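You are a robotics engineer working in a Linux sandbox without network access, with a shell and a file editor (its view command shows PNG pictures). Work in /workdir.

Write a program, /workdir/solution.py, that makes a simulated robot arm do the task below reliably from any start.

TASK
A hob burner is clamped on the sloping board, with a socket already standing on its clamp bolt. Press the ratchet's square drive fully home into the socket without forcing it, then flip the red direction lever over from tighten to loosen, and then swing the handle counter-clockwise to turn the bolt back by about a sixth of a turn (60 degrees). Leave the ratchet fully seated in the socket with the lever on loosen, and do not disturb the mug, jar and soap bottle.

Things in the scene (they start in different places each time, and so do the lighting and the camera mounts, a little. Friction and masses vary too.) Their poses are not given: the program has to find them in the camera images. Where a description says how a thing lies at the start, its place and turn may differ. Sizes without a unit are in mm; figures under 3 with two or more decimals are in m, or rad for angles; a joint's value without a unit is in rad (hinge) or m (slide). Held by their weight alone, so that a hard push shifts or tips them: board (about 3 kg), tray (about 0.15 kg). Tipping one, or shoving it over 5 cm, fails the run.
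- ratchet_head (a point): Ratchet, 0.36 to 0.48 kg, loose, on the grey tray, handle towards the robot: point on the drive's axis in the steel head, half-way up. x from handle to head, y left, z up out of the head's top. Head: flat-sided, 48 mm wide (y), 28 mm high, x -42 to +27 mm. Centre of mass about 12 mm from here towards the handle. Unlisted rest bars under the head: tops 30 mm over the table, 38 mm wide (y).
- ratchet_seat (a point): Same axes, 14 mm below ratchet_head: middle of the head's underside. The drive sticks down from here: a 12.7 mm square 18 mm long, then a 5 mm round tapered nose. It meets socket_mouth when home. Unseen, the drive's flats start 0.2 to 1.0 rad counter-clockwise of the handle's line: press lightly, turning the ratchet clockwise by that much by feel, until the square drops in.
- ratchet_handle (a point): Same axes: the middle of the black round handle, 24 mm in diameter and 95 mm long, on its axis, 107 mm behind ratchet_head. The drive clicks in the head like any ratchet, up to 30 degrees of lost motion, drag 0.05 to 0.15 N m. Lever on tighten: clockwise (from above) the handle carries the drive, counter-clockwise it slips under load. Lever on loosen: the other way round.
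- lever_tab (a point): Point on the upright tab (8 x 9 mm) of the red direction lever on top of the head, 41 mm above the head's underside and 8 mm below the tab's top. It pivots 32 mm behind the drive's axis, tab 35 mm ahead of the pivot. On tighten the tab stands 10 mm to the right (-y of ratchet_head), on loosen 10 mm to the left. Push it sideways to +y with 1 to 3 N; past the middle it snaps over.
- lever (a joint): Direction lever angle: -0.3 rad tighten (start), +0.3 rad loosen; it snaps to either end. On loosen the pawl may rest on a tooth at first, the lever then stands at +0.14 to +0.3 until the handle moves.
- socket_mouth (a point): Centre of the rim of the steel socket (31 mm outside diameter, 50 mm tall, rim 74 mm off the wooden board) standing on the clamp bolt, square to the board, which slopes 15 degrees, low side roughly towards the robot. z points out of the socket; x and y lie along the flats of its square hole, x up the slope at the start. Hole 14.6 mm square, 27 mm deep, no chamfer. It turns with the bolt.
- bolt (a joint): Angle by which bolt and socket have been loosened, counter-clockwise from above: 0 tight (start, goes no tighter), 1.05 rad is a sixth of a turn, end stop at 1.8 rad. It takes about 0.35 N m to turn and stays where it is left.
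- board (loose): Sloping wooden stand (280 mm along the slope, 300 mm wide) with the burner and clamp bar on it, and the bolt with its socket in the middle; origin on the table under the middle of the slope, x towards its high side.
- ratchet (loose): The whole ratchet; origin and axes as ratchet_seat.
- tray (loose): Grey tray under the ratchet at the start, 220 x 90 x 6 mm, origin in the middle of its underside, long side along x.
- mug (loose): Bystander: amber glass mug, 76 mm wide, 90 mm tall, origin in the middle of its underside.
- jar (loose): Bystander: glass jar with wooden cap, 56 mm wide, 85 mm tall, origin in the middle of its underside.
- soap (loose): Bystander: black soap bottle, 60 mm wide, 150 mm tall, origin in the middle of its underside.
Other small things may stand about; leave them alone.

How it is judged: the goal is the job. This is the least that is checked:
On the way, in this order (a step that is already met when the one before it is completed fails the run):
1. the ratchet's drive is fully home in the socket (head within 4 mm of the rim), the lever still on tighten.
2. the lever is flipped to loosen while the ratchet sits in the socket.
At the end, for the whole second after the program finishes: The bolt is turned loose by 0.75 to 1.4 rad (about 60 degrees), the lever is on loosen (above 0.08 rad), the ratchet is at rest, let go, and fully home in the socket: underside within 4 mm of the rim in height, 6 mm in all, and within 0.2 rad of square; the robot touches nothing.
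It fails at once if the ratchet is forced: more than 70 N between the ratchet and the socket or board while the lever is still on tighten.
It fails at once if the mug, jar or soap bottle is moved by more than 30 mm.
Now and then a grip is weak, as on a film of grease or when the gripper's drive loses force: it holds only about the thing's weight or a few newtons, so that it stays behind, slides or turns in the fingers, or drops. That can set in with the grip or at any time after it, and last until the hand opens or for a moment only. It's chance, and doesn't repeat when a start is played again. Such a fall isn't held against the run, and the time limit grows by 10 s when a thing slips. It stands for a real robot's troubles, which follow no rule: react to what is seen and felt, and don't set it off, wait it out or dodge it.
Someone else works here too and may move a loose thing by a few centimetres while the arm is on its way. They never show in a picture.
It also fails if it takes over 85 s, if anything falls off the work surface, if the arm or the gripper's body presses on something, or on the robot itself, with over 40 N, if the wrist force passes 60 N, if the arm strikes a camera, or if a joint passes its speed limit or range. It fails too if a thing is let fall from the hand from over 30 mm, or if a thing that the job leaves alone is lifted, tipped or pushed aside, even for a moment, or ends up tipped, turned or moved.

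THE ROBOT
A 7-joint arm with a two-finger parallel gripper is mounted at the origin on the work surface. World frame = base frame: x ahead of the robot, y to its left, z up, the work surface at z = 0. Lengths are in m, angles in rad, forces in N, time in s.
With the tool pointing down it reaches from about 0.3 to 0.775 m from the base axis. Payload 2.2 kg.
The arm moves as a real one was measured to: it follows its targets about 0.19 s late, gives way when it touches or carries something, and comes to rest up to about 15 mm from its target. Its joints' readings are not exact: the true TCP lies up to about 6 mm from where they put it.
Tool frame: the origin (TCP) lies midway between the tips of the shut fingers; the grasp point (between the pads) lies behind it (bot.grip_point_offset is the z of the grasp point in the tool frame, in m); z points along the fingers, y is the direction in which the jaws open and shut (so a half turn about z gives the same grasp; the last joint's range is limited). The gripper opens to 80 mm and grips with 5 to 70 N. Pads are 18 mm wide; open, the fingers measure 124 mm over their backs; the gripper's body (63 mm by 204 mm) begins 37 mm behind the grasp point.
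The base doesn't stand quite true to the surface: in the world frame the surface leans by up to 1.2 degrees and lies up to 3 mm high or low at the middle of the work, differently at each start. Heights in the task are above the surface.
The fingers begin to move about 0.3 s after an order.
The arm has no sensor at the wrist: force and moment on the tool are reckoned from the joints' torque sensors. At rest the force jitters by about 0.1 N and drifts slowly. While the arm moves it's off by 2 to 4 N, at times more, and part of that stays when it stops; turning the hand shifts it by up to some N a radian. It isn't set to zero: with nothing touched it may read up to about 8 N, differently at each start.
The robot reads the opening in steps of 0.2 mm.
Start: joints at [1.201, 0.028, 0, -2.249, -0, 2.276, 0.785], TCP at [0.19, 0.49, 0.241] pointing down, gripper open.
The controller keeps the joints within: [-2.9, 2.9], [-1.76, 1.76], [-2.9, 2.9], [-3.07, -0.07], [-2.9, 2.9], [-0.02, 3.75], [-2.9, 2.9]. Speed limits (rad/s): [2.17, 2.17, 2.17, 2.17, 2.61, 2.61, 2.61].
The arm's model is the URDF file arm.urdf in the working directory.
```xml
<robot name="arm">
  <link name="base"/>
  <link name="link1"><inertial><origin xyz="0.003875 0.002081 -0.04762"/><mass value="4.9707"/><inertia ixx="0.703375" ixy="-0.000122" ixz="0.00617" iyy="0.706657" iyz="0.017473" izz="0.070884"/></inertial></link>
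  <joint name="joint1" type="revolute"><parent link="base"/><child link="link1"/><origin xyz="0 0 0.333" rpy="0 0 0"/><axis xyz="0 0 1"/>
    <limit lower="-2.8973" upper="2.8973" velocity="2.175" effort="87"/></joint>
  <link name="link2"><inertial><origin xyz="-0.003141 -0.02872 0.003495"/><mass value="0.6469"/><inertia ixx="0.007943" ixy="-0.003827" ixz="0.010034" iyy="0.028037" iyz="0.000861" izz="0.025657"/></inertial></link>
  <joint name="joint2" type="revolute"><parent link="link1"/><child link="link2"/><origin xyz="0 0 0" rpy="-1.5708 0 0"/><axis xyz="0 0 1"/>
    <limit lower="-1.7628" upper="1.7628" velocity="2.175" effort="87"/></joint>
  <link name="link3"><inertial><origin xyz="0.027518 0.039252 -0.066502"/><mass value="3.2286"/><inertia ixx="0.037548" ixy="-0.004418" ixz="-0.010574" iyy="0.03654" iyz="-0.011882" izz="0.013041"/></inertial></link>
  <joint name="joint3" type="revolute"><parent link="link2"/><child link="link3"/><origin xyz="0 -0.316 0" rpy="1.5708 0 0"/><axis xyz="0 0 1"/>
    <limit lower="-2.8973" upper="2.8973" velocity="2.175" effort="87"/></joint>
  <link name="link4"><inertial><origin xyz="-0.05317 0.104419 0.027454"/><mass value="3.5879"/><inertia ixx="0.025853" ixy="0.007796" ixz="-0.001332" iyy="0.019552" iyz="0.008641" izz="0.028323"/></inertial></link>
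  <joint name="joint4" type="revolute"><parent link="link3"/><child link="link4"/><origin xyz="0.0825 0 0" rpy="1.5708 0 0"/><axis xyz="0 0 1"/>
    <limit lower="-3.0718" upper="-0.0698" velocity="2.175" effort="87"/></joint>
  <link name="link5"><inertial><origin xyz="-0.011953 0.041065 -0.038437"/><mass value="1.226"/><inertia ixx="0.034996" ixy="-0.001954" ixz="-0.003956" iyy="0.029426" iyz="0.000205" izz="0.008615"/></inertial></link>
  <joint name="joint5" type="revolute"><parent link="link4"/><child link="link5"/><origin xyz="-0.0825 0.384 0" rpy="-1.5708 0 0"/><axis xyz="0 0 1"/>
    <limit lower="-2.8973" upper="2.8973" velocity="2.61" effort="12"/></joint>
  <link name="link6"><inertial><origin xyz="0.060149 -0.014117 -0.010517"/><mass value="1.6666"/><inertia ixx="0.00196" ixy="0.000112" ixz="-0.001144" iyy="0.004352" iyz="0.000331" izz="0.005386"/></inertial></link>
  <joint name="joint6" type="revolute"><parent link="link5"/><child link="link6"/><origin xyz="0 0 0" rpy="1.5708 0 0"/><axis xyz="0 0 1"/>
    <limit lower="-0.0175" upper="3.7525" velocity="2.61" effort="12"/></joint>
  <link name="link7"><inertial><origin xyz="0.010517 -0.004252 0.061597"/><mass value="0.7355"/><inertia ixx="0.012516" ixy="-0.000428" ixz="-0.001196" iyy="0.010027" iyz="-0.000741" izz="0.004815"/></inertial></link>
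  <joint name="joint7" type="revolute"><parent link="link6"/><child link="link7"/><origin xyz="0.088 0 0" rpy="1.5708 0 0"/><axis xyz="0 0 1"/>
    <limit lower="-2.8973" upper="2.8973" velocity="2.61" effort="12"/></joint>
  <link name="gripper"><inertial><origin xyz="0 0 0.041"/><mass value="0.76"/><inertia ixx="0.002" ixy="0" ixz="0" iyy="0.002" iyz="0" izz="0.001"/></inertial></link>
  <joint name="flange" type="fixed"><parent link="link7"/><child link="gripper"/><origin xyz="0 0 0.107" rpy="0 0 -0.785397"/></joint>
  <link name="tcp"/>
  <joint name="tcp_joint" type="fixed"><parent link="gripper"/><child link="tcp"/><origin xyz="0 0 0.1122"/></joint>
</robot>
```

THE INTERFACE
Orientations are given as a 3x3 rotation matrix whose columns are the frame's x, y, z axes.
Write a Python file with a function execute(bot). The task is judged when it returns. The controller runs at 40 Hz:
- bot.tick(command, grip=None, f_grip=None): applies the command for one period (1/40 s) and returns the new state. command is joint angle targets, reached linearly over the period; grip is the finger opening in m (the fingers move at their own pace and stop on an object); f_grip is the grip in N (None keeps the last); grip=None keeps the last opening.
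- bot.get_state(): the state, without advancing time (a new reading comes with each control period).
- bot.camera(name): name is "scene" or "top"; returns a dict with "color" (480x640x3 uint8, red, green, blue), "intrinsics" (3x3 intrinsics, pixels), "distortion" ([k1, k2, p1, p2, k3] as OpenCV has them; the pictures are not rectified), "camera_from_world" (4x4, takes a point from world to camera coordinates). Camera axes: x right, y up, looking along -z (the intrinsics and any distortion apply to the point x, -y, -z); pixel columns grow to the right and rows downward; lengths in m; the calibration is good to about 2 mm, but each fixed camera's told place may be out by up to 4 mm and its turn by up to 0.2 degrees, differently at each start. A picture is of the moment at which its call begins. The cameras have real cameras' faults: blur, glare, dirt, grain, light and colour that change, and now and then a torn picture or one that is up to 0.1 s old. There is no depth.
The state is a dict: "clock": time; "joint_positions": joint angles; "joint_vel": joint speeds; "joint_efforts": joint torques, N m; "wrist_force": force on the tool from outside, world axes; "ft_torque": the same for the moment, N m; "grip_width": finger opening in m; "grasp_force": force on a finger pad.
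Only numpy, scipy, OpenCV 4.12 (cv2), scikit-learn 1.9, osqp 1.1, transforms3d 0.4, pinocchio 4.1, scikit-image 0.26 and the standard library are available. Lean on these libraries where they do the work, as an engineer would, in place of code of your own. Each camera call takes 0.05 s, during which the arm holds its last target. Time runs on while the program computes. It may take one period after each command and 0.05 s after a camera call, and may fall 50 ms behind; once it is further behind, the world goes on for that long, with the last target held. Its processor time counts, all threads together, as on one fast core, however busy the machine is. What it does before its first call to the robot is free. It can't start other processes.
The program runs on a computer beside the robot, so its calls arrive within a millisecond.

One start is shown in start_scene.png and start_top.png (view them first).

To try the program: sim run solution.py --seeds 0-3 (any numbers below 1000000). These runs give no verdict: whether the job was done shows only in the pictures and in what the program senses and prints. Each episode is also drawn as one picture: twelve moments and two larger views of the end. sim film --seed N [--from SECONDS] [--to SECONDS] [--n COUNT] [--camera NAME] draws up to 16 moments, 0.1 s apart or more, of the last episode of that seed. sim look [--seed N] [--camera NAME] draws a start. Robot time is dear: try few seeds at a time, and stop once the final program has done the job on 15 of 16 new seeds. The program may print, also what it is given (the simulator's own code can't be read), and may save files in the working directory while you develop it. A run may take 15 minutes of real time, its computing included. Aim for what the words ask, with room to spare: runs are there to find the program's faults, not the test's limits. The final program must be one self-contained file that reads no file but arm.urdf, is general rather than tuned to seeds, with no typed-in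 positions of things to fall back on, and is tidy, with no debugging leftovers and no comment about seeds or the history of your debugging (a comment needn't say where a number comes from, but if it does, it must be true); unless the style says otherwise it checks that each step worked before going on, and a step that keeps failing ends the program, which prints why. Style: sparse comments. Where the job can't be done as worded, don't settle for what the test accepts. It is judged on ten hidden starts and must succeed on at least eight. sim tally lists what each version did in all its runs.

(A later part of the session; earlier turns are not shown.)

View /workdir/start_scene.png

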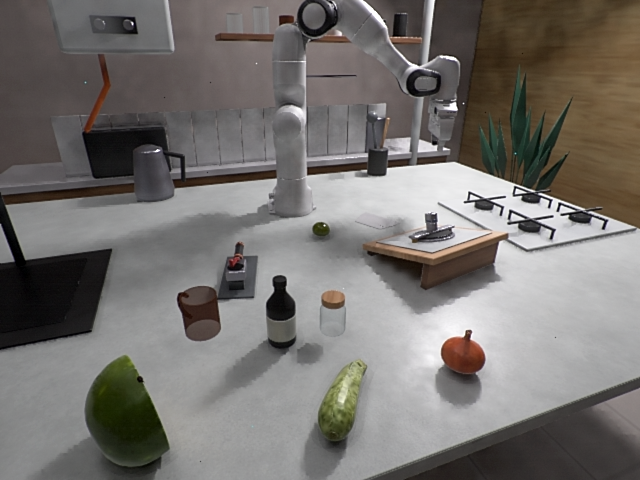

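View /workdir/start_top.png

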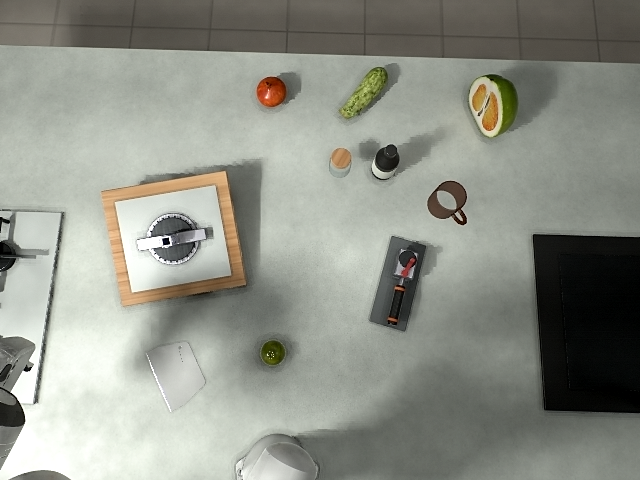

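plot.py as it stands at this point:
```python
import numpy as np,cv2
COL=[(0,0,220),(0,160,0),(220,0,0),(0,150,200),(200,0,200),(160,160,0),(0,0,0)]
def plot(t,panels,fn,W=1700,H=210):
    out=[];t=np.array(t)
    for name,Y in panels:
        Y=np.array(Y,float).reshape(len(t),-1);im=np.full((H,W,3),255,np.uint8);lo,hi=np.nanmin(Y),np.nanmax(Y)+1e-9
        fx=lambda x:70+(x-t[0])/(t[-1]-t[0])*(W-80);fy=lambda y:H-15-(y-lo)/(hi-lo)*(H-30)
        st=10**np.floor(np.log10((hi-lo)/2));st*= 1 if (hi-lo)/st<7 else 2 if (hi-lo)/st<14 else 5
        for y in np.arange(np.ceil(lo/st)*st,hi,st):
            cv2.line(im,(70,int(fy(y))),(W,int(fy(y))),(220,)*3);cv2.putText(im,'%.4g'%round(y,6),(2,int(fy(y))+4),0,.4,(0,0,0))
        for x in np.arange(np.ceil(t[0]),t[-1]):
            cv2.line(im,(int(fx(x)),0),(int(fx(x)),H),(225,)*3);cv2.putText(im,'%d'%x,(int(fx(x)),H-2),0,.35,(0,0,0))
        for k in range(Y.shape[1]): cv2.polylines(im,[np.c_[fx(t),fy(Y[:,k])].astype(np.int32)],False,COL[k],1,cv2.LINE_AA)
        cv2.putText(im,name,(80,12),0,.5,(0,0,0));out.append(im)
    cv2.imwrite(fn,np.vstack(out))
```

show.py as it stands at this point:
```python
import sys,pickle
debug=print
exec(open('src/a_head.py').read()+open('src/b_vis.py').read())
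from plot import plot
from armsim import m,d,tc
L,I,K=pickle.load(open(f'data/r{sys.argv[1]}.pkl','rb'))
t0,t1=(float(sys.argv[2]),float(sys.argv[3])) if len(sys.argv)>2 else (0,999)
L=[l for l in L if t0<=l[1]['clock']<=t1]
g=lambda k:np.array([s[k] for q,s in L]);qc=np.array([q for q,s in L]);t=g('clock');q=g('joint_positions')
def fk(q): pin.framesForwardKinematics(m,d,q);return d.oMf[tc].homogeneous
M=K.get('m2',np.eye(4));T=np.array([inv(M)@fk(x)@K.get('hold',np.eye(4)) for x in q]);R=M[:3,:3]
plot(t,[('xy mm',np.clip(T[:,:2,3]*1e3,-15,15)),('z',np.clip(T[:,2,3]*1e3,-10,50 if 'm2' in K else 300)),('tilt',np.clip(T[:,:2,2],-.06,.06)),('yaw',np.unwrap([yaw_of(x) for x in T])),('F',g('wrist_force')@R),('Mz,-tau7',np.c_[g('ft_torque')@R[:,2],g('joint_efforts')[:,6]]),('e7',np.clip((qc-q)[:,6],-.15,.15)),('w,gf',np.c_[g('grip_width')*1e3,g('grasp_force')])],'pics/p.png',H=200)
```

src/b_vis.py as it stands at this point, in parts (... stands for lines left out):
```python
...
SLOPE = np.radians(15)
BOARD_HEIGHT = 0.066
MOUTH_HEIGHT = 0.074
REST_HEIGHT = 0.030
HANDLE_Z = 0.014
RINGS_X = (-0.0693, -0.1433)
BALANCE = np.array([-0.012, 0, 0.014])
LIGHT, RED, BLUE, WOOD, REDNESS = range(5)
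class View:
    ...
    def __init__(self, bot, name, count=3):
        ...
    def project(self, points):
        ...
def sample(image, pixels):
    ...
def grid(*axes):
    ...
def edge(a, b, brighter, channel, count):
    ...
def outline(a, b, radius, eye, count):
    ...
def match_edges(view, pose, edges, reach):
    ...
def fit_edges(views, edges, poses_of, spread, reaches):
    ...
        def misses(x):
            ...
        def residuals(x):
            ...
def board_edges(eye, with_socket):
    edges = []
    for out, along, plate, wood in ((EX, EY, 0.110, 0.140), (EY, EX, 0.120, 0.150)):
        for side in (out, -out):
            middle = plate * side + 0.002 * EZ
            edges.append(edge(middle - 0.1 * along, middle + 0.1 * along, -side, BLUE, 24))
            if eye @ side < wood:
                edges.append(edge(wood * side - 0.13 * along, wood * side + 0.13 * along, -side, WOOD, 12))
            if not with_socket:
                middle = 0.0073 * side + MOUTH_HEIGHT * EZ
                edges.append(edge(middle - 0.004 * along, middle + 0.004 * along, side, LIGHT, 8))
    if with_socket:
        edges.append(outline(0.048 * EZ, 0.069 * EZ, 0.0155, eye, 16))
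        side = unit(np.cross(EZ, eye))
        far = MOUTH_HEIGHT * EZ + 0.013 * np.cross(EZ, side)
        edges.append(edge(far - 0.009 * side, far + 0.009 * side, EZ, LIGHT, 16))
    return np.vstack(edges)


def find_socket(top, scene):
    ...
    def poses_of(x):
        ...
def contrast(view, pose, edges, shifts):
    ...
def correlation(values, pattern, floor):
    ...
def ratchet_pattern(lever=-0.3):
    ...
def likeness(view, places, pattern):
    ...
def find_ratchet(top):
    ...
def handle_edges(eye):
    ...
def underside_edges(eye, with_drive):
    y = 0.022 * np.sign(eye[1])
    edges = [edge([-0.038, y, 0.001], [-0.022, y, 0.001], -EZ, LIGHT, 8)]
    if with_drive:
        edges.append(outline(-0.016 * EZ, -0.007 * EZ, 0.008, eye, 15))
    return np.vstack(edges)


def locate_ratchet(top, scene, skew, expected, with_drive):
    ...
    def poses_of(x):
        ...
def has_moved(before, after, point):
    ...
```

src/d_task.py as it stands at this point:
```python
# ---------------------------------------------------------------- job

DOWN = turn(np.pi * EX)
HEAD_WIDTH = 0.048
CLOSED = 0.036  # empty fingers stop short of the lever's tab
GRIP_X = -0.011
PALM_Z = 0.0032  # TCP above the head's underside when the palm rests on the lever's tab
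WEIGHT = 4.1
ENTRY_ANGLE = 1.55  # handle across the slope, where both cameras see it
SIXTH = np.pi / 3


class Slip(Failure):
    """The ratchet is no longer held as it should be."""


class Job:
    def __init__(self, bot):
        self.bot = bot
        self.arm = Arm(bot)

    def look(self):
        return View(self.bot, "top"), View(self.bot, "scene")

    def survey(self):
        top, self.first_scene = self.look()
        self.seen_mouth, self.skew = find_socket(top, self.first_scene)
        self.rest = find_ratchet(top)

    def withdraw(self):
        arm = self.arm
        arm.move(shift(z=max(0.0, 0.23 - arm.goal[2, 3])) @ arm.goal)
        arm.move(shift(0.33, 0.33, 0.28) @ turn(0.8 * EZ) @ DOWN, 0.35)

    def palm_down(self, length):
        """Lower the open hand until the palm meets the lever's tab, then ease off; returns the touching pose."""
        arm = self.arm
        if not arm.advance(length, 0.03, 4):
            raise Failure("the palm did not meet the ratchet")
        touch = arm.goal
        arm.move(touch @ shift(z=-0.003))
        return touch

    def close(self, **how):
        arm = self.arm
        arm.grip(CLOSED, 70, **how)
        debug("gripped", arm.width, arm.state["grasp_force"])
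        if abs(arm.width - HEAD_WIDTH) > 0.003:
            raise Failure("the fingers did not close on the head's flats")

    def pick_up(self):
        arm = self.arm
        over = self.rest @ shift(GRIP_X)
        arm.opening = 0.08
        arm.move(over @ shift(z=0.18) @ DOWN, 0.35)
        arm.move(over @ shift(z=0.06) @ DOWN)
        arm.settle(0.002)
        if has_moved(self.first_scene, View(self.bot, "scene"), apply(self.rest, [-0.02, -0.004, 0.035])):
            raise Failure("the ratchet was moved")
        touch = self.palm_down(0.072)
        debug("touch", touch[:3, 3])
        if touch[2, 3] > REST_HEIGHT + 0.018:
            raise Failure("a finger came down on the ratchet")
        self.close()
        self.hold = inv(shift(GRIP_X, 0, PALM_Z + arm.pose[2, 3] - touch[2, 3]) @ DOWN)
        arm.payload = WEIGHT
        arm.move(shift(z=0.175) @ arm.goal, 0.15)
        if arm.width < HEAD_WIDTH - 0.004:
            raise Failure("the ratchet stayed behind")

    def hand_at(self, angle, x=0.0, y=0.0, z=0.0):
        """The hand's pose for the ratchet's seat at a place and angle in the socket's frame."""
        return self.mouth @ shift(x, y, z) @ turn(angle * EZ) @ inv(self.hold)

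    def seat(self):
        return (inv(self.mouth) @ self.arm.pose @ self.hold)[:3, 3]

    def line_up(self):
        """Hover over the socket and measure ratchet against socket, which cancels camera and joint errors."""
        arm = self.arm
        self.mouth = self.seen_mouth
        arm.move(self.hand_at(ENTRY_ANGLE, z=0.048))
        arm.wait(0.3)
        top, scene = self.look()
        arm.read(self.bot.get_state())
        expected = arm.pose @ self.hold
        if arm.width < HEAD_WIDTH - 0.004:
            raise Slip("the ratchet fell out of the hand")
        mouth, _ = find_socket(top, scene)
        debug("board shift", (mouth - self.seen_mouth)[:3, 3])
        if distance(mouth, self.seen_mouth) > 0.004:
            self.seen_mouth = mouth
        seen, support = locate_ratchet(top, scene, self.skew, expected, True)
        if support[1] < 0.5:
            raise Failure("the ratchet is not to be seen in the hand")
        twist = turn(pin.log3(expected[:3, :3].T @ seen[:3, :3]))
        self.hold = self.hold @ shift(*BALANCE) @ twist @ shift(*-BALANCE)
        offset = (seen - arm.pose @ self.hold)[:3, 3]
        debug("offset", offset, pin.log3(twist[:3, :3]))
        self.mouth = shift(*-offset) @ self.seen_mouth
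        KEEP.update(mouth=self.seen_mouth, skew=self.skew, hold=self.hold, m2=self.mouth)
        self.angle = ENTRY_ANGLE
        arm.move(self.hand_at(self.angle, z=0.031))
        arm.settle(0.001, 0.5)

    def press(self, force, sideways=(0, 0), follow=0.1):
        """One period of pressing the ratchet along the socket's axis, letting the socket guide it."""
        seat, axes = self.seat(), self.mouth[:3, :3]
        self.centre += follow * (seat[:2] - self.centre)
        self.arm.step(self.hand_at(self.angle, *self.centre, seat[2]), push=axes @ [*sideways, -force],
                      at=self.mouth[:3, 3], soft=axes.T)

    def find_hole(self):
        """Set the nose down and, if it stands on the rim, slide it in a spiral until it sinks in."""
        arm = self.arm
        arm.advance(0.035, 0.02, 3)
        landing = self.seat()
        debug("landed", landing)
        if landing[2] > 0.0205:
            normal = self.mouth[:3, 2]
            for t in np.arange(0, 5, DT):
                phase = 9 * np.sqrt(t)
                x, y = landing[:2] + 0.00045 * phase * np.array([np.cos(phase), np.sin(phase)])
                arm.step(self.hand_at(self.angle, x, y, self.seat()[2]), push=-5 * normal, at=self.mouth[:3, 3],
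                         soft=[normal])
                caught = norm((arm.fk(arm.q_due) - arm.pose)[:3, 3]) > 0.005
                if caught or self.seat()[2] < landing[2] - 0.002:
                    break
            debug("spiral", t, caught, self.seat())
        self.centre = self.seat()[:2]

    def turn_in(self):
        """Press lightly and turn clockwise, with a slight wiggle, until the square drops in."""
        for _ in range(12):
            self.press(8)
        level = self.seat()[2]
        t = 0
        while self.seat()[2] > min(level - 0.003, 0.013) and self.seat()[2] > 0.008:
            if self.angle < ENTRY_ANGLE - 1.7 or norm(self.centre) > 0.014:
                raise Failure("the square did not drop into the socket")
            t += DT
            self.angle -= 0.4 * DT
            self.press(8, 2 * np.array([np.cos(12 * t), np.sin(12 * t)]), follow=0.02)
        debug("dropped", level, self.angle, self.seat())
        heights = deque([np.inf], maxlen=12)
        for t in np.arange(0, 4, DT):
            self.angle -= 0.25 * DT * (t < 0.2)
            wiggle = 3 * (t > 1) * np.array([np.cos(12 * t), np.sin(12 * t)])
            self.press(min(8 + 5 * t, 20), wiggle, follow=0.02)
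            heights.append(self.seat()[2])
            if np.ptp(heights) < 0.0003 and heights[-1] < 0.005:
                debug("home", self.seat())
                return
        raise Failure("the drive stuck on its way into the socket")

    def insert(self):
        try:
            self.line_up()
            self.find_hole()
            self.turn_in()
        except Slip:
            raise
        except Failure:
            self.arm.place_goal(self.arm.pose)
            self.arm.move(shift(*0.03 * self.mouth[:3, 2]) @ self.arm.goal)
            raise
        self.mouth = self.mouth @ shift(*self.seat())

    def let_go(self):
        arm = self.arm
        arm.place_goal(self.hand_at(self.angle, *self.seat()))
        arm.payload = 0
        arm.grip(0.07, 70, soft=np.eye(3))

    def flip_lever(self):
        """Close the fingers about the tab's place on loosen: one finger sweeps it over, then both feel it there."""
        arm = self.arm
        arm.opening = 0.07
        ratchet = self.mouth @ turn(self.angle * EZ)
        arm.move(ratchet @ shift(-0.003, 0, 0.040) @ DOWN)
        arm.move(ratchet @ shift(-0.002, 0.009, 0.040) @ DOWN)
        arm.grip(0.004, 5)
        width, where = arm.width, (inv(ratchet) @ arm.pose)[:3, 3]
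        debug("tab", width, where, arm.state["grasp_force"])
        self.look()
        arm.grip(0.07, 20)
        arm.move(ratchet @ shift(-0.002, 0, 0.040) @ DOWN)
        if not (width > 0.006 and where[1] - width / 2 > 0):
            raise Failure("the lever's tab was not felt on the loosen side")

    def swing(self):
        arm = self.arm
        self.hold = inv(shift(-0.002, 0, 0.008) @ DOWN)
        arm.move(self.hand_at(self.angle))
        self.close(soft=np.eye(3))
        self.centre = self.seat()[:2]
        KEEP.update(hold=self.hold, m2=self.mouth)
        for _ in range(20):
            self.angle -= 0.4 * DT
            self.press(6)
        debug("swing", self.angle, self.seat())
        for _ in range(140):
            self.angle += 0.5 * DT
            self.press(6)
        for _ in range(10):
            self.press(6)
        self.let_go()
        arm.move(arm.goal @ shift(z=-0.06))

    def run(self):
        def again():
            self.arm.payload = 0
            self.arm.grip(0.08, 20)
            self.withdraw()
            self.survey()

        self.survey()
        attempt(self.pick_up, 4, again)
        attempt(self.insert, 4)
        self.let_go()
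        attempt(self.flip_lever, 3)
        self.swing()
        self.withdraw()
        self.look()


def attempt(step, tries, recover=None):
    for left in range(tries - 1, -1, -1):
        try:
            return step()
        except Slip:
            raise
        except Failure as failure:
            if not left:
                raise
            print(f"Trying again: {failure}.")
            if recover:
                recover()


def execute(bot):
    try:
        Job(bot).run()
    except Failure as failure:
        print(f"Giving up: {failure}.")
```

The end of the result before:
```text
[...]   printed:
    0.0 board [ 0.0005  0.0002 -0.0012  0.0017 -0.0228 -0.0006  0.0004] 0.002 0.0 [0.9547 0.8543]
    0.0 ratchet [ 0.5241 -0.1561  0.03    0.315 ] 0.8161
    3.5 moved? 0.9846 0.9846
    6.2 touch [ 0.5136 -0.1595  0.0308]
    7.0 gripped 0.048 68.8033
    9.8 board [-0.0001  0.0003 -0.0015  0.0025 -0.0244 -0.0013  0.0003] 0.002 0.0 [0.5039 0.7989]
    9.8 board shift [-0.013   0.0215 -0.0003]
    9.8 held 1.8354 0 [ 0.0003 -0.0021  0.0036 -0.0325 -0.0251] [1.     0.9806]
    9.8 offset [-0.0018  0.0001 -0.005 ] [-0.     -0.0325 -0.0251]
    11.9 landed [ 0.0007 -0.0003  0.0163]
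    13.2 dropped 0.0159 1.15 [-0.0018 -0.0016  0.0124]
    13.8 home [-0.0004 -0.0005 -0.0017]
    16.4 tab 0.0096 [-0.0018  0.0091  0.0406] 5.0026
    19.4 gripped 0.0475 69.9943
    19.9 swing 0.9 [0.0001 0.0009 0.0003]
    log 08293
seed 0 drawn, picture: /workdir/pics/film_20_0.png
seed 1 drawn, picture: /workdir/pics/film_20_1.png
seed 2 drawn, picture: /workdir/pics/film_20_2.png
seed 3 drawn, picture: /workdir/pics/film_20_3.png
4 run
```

```bash
cd /workdir; python show.py 52283 10 29; cp pics/p.png pics/p2.png; python show.py 73040 11 26; cat > sw.py <<'E'
import sys,pickle,numpy as np,pinocchio as pin
from plot import plot
P=[]
for k,t0 in zip(sys.argv[1::2],sys.argv[2::2]):
    L,I,K=pickle.load(open(f'data/r{k}.pkl','rb'));L=[l for l in L if l[1]['clock']>float(t0)-.2][:160]
    g=lambda k:np.array([s[k] for q,s in L]);qc=np.array([q for q,s in L]);q=g('joint_positions')
    Y=np.c_[-g('ft_torque')@K['m2'][:3,2],-g('joint_efforts')[:,6],-25*(qc-q)[:,6]];Y-=Y[16:22].mean(0);P.append((k,np.clip(Y,-.3,.9)))
plot(np.arange(160)/40-.2,P,'pics/z.png',H=330)
E
python sw.py 73040 20.2 53609 21.1 08293 19.9
```

View /workdir/pics/p2.png

View /workdir/pics/z.png

View /workdir/pics/film_20_0.png

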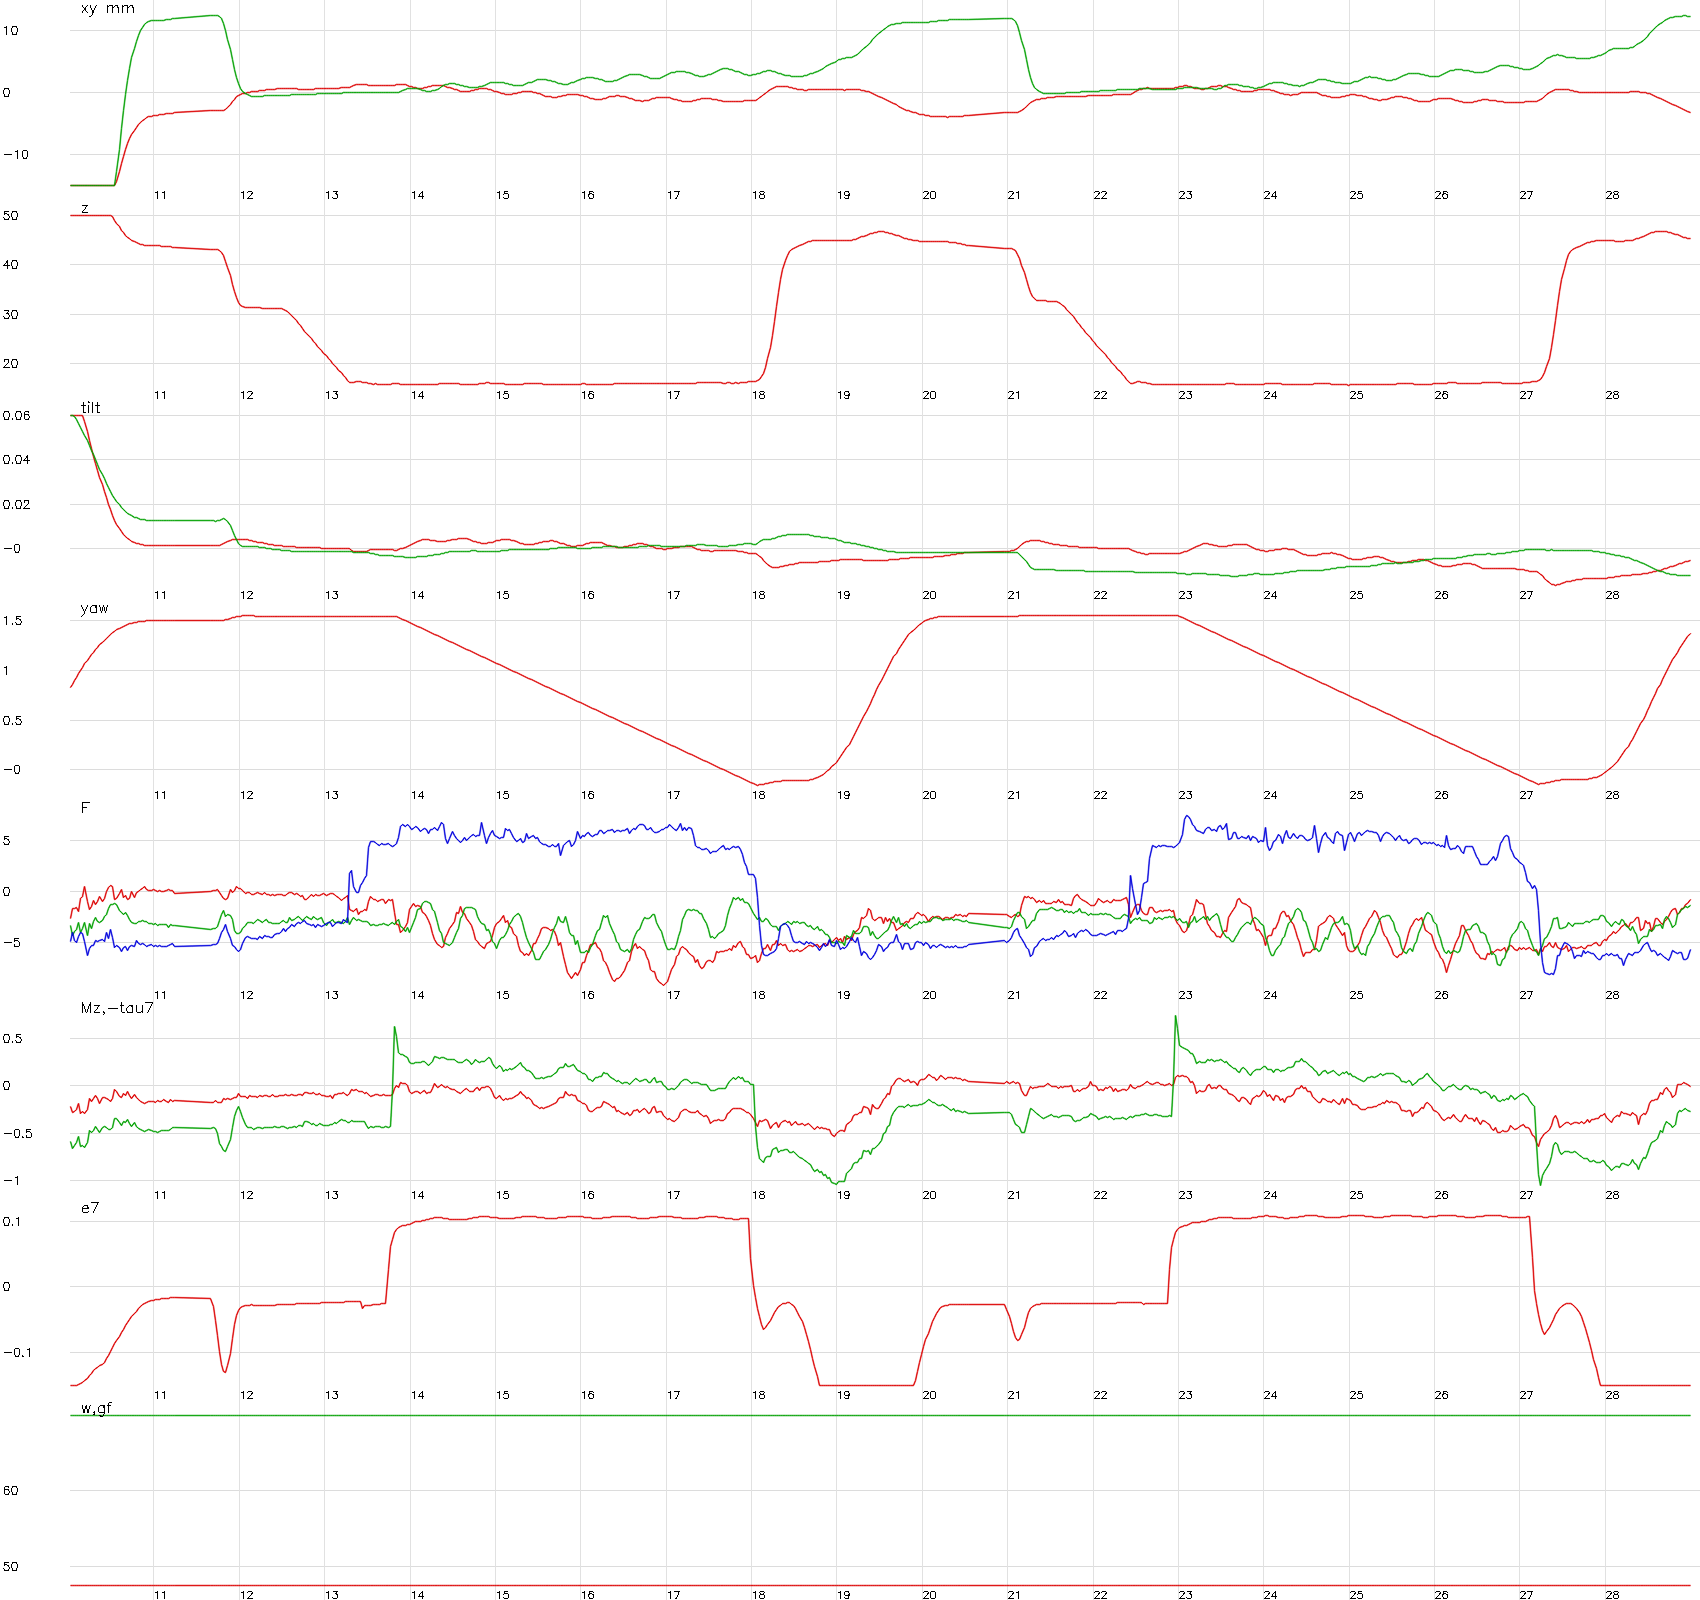

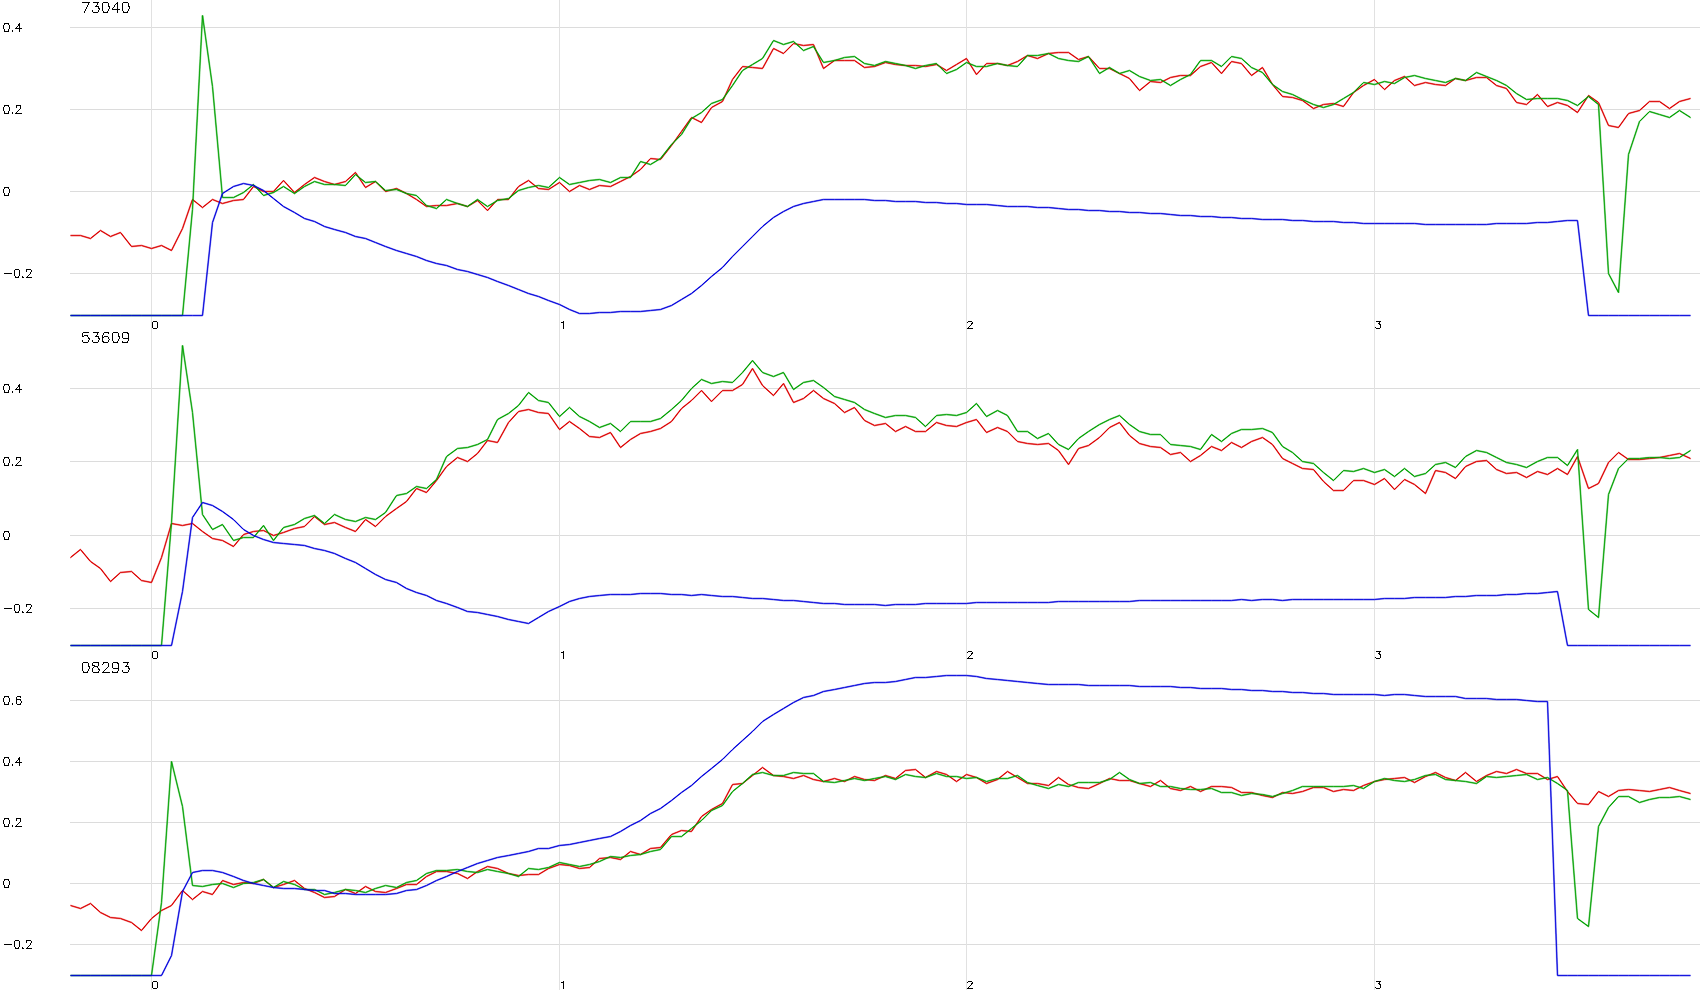

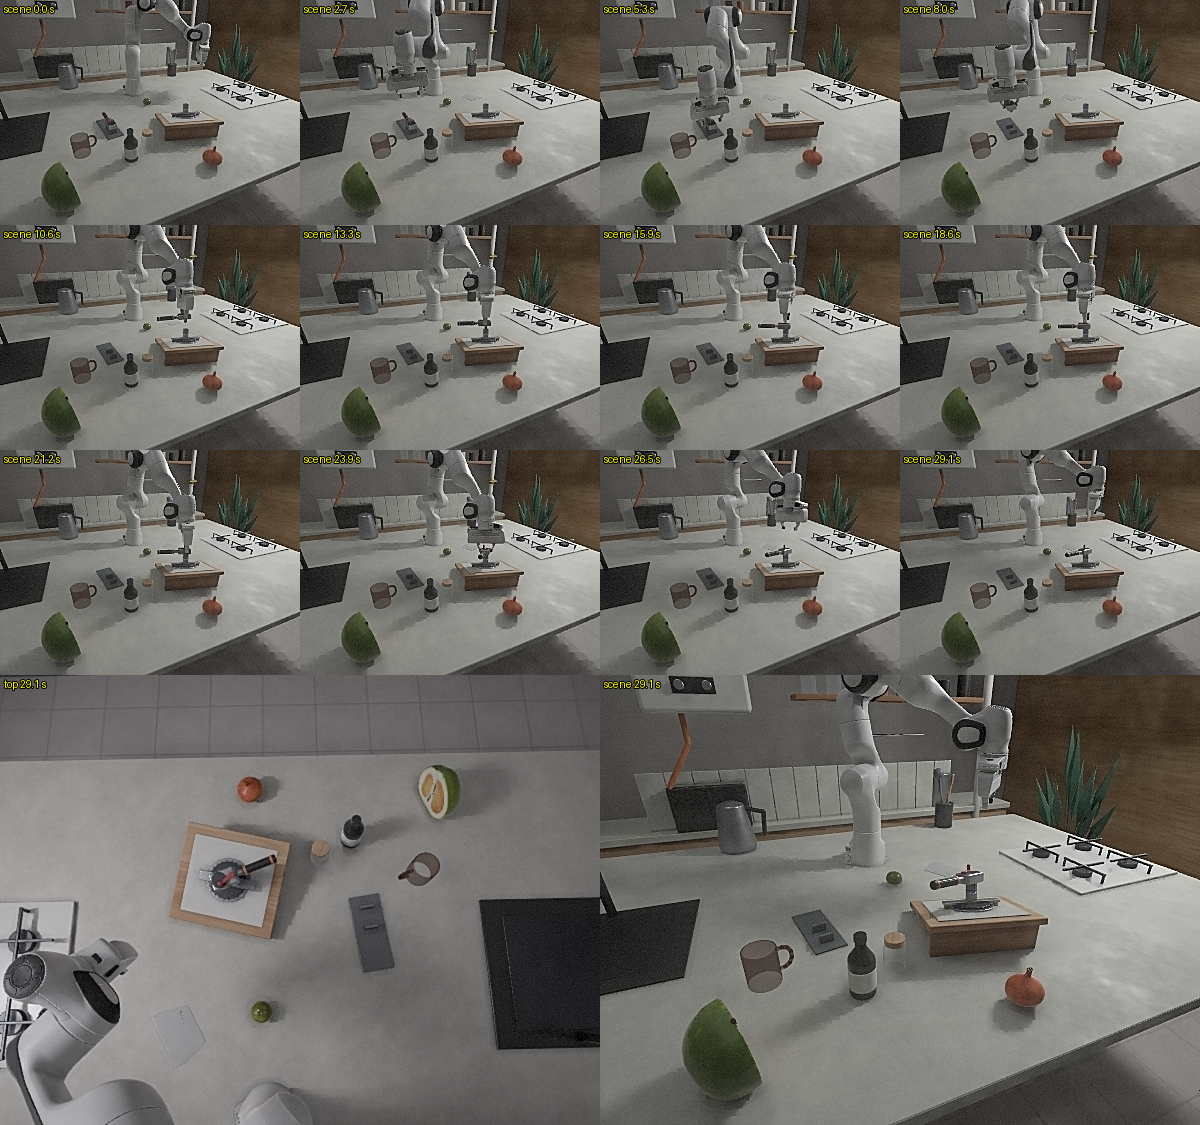

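```bash
cd /workdir; python - <<'E'
s=open('src/b_vis.py').read()
s=s.replace("[-0.038, y, 0.001], [-0.022, y, 0.001]","[-0.038, y, 0], [-0.022, y, 0]").replace("MOUTH_HEIGHT * EZ + 0.013 * np.cross(EZ, side)","MOUTH_HEIGHT * EZ + 0.0145 * np.cross(EZ, side)")
open('src/b_vis.py','w').write(s)
s=open('src/d_task.py').read()
s=s.replace('''        debug("offset", offset, pin.log3(twist[:3, :3]))
        self.mouth = shift(*-offset) @ self.seen_mouth
''','''        debug("offset", offset, pin.log3(twist[:3, :3]))
        if self.fresh_grip:
            # The same offset misplaced the grip along the head.
            slide = np.clip(-0.7 * offset @ self.rest[:3, 0], -0.005, 0.005)
            self.hold = self.hold @ shift(slide)
            offset -= slide * seen[:3, 0]
            self.fresh_grip = False
        self.mouth = shift(*-offset) @ self.seen_mouth @ shift(z=-0.002)
''').replace("        arm.payload = WEIGHT\n","        self.fresh_grip = True\n        arm.payload = WEIGHT\n")
s=s.replace('''    def press(self, force, sideways=(0, 0), follow=0.1):
        """One period of pressing the ratchet along the socket's axis, letting the socket guide it."""
''','''    def press(self, force, shake=0.0, follow=0.03):
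        """One period of pressing along the socket's axis; a shake along the hole's diagonal crosses its centre."""
        sideways = np.full(2, shake * np.sin(12 * self.arm.clock) / np.sqrt(2))
''')
s=s.replace("self.press(8)","self.press(5)").replace("self.press(8, 2 * np.array([np.cos(12 * t), np.sin(12 * t)]), follow=0.02)","self.press(4.5, shake=5)").replace("self.angle -= 0.4 * DT\n            self.press(4.5","self.angle -= 0.35 * DT\n            self.press(4.5")
s=s.replace("            wiggle = 3 * (t > 1) * np.array([np.cos(12 * t), np.sin(12 * t)])\n","").replace("wiggle, follow=0.02)","shake=4 * (t > 1))")
a=s.index("        for _ in range(140)");b=s.index("        for _ in range(10):")
s=s[:a]+'''        angles, loads = [], []
        end = self.angle + 1.65
        while self.angle < end:
            self.angle += 0.5 * DT
            self.press(6, follow=0.1)
            angles.append(self.angle + yaw_of(inv(self.hand_at(self.angle) @ self.hold) @ arm.pose @ self.hold))
            loads.append(-arm.state["ft_torque"] @ self.mouth[:3, 2])
            if angles[-1] - angles[0] > 1.0:
                bite, rise = find_bite(np.array(angles), np.array(loads))
                if rise > 0.15:
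                    end = bite + SIXTH
        debug("bite", bite - angles[0], rise, self.seat())
'''+s[b:]
s=s.replace("class Job:",'''def find_bite(angles, loads):
    """Handle angle at which the lost motion ends, and the rise in load there, on top of the sensor's drift."""
    fits = []
    for bite in angles[0] + np.arange(0.12, min(1.1, angles[-1] - angles[0] - 0.1), 0.02):
        A = np.c_[np.clip((angles - bite) / 0.17, -1, 0), angles - angles[0], np.ones(len(angles))]
        A = np.vstack([A, [0.3, 0, 0], [0, 1, 0]])
        x, cost = np.linalg.lstsq(A, np.r_[loads, 0.3 * 0.33, 0], rcond=None)[:2]
        fits.append((cost.sum() + (x[0] < 0), bite, x[0]))
    return min(fits)[1:]


class Job:''')
open('src/d_task.py','w').write(s)
E
cat > bolt_tail.py <<'E'

_lg=Job.let_go
def _let(self):
    self._n=getattr(self,'_n',0)+1
    if self._n<2: return _lg(self)
    for _ in range(12): self.angle-=.4*DT; self.press(2)
    for _ in range(120):
        self.press(-7,shake=3)
        if self.seat()[2]>.027: break
    a=self.arm;a.place_goal(a.pose);a.move(shift(z=.05)@a.goal);a.move(shift(.35,.33,.28)@turn(2.*EZ)@DOWN)
    top,sc=self.look();M=self.seen_mouth
    E=np.vstack([edge(.0073*o-.006*l,.0073*o+.006*l,o,LIGHT,8) for o,l in((EX,EY),(-EX,EY),(EY,EX),(-EY,EX))])
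    sh=grid(*[np.arange(-.002,.0021,.0005)]*2,[0]).reshape(-1,3);A=np.arange(.25,1.82,.02)
    debug("TRUE BOLT",A[np.argmax([contrast(top,M@turn(x*EZ),E,sh).max() for x in A])])
    raise Failure("dev stop")
Job.let_go=_let
E
cat src/*.py bolt_tail.py > dev.py; sim run dev.py --seeds 1-6 | grep -v -e drawn -e ' board \['
```

```text
seed 1: ran (32.32 s, 0.2 s of it while the program computed)
  peaks (forces smoothed over 0.04 s; joint_speed as a share of its limit): {'wrist_N': 12.48, 'joint_speed': 0.79}
  printed:
    0.0 ratchet [ 0.5152 -0.3442  0.03   -0.08  ] 0.8606
    4.0 moved? 0.9989 0.9989
    6.6 touch [ 0.5043 -0.3433  0.0352]
    7.4 gripped 0.0475 69.8677
    11.2 board shift [-0.0001  0.0004 -0.0001]
    11.2 held 1.4832 0 [ 0.0014 -0.0046 -0.0017  0.01   -0.05  ] [0.992  0.9384]
    11.2 offset [-0.0048  0.0109 -0.0047] [-0.    0.01 -0.05]
    13.2 landed [ 0.0008 -0.0004  0.0195]
    15.5 dropped 0.0193 0.8325 [ 0.0007 -0.0003  0.0126]
    16.1 home [ 0.0005 -0.0009  0.0014]
    18.7 tab 0.0098 [-0.0018  0.0087  0.0402] 4.9894
    21.6 gripped 0.0477 69.6533
    22.1 swing 0.5825 [-0.0002 -0.0005  0.0009]
    25.2 bite 0.48 0.2418 [-0.0025 -0.0001  0.001 ]
    30.7 TRUE BOLT 1.03
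    Giving up: dev stop.
    log 52283
seed 2: ran (31.03 s, 0.18 s of it while the program computed)
  peaks (forces smoothed over 0.04 s; joint_speed as a share of its limit): {'wrist_N': 14.33, 'joint_speed': 0.72}; upsets: ['board was moved 19 mm at 9.4 s']
  printed:
    0.0 ratchet [ 0.6296 -0.1747  0.03    0.09  ] 0.8435
    3.7 moved? 0.994 0.994
    6.3 touch [ 0.6186 -0.1757  0.0332]
    7.2 gripped 0.048 68.7616
    10.1 board shift [ 0.0162 -0.0085 -0.0006]
    10.1 held 1.7528 0 [-0.0009  0.0028  0.0008 -0.0219  0.0405] [0.9798 0.976 ]
    10.1 offset [-0.0008 -0.0037  0.0005] [-0.     -0.0219  0.0405]
    12.2 landed [0.0008 0.0002 0.0191]
    14.4 dropped 0.019 0.885 [ 0.0045 -0.0007  0.0127]
    15.0 home [ 0.0035 -0.0029  0.0011]
    17.7 tab 0.0081 [-0.0019  0.0088  0.0403] 4.8421
    20.6 gripped 0.0475 69.9806
    21.1 swing 0.635 [ 0.0011 -0.0005  0.0003]
    23.9 bite 0.32 0.3645 [-0.0075  0.0021  0.0002]
    29.4 TRUE BOLT 1.01
    Giving up: dev stop.
    log 53609
seed 3: ran (30.75 s, 0.17 s of it while the program computed)
  peaks (forces smoothed over 0.04 s; joint_speed as a share of its limit): {'wrist_N': 14.2, 'joint_speed': 0.78}; upsets: ['board was moved 25 mm at 3.1 s']
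  printed:
    0.0 ratchet [ 0.5241 -0.1561  0.03    0.315 ] 0.8161
    3.5 moved? 0.9846 0.9846
    6.2 touch [ 0.5136 -0.1595  0.0308]
    7.0 gripped 0.048 68.8033
    9.8 board shift [-0.0129  0.0214 -0.0003]
    9.8 held 1.8315 0 [ 0.0002  0.0033  0.002  -0.0345  0.0336] [0.9667 0.9835]
    9.8 offset [-0.0025  0.0001 -0.0017] [ 0.     -0.0345  0.0336]
    11.7 landed [ 0.0008 -0.0008  0.0196]
    13.4 dropped 0.0194 1.06 [0.001  0.0011 0.0125]
    14.0 home [ 0.0004 -0.0001  0.0016]
    16.6 tab 0.0102 [-0.0016  0.0101  0.0403] 5.001
    19.5 gripped 0.048 69.0818
    20.0 swing 0.81 [ 0.0005 -0.0004  0.0004]
    23.6 bite 0.7 0.3206 [-0.0028 -0.0005  0.0003]
    29.1 TRUE BOLT 1.03
    Giving up: dev stop.
    log 08293
seed 4: ran (30.97 s, 0.15 s of it while the program computed)
  peaks (forces smoothed over 0.04 s; joint_speed as a share of its limit): {'wrist_N': 11.47, 'joint_speed': 0.76}
  printed:
    0.0 ratchet [ 0.5671 -0.1488  0.03    0.045 ] 0.7854
    3.5 moved? 0.9891 0.9891
    6.1 touch [ 0.5561 -0.1493  0.0372]
    6.9 gripped 0.048 68.7484
    10.0 board shift [-0.0009  0.0015 -0.0007]
    10.0 held 1.7732 0 [-0.0003  0.0013  0.0014  0.0049  0.0283] [0.9667 0.9541]
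    10.0 offset [-0.0066  0.0013  0.0023] [-0.      0.0049  0.0283]
    11.9 landed [0.0005 0.0007 0.0201]
    14.4 dropped 0.0199 0.7712 [0.0018 0.0013 0.0128]
    14.9 home [ 0.0006 -0.0003  0.0022]
    17.6 tab 0.01 [-0.0013  0.0084  0.0404] 5.0011
    20.5 gripped 0.0477 69.3651
    21.0 swing 0.5212 [-0.0024 -0.0018  0.0014]
    24.1 bite 0.46 0.2089 [-0.0021 -0.0025  0.0013]
    29.4 TRUE BOLT 1.01
    Giving up: dev stop.
    log 78256
seed 5: ran (59.73 s, 0.23 s of it while the program computed)
  peaks (forces smoothed over 0.04 s; joint_speed as a share of its limit): {'wrist_N': 12.9, 'joint_speed': 0.79}
  printed:
    0.0 ratchet [ 0.5368 -0.3923  0.03   -0.445 ] 0.8522
    4.0 moved? 0.9797 0.9797
    6.8 touch [ 0.5269 -0.3876  0.0284]
    7.7 gripped 0.0477 69.1509
    Trying again: the ratchet stayed behind.
    12.3 ratchet [ 0.5383 -0.391   0.03   -0.52  ] 0.852
    15.8 moved? 0.9826 0.9826
    18.6 touch [ 0.5287 -0.3855  0.0285]
    19.4 gripped 0.048 69.0258
    23.1 board shift [-0.0004  0.0009 -0.0005]
    23.1 held 1.9158 0 [ 0.0014  0.0014  0.001  -0.0049  0.0129] [0.9833 0.984 ]
    23.1 offset [-0.0033  0.0043  0.    ] [ 0.     -0.0049  0.0129]
    24.9 landed [0.0008 0.0003 0.0205]
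    27.0 spiral 2.025 True [ 0.0015 -0.0017  0.0206]
    Trying again: the square did not drop into the socket.
    34.8 board shift [-0.0004  0.0009 -0.0005]
    34.8 held 1.9387 0 [ 0.0004 -0.0001  0.0021 -0.0138 -0.0099] [1.     0.8327]
    34.8 offset [-0.0029  0.0005  0.0012] [-0.     -0.0138 -0.0099]
    36.7 landed [0.001  0.0001 0.0217]
    38.9 spiral 2.175 True [ 0.0028 -0.0011  0.0217]
    42.3 dropped 0.0216 0.4825 [ 0.0014 -0.0006  0.0126]
    42.9 home [ 0.0012 -0.0007  0.0037]
    45.5 tab 0.0107 [-0.0014  0.0096  0.0395] 5.0024
    48.4 gripped 0.0495 66.2002
    48.9 swing 0.2325 [-0.0025 -0.0015  0.0056]
    52.6 bite 0.78 0.3935 [ 0.0002 -0.0016  0.0059]
    58.1 TRUE BOLT 1.15
    Giving up: dev stop.
    log 18972
seed 6: ran (35.08 s, 0.16 s of it while the program computed)
  peaks (forces smoothed over 0.04 s; joint_speed as a share of its limit): {'wrist_N': 13.85, 'joint_speed': 0.79}
  printed:
    0.0 ratchet [ 0.5182 -0.2493  0.03    0.145 ] 0.869
    3.7 moved? 0.9906 0.9906
    6.3 touch [ 0.5073 -0.2509  0.0364]
    7.1 gripped 0.048 69.0661
    10.2 board shift [-0.0006  0.0007 -0.0015]
    10.2 held 1.8634 0 [-0.0002 -0.0019  0.0016 -0.0056 -0.0052] [1.     0.7002]
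    10.2 offset [-0.0035 -0.0001  0.0007] [-0.     -0.0056 -0.0052]
    12.0 landed [0.0014 0.0002 0.0215]
    14.3 spiral 2.275 True [ 0.0041 -0.0006  0.0214]
    17.6 dropped 0.0212 0.4825 [ 0.0058 -0.0013  0.0126]
    18.2 home [ 0.0055 -0.0017  0.0036]
    20.8 tab 0.0105 [-0.0016  0.0092  0.0398] 5.0023
    23.7 gripped 0.0495 66.3669
    24.2 swing 0.2325 [-0.0042 -0.0019  0.0017]
    28.1 bite 0.84 0.3473 [-0.0016 -0.0062 -0.0039]
    33.5 TRUE BOLT 0.97
    Giving up: dev stop.
    log 46352
6 run
```

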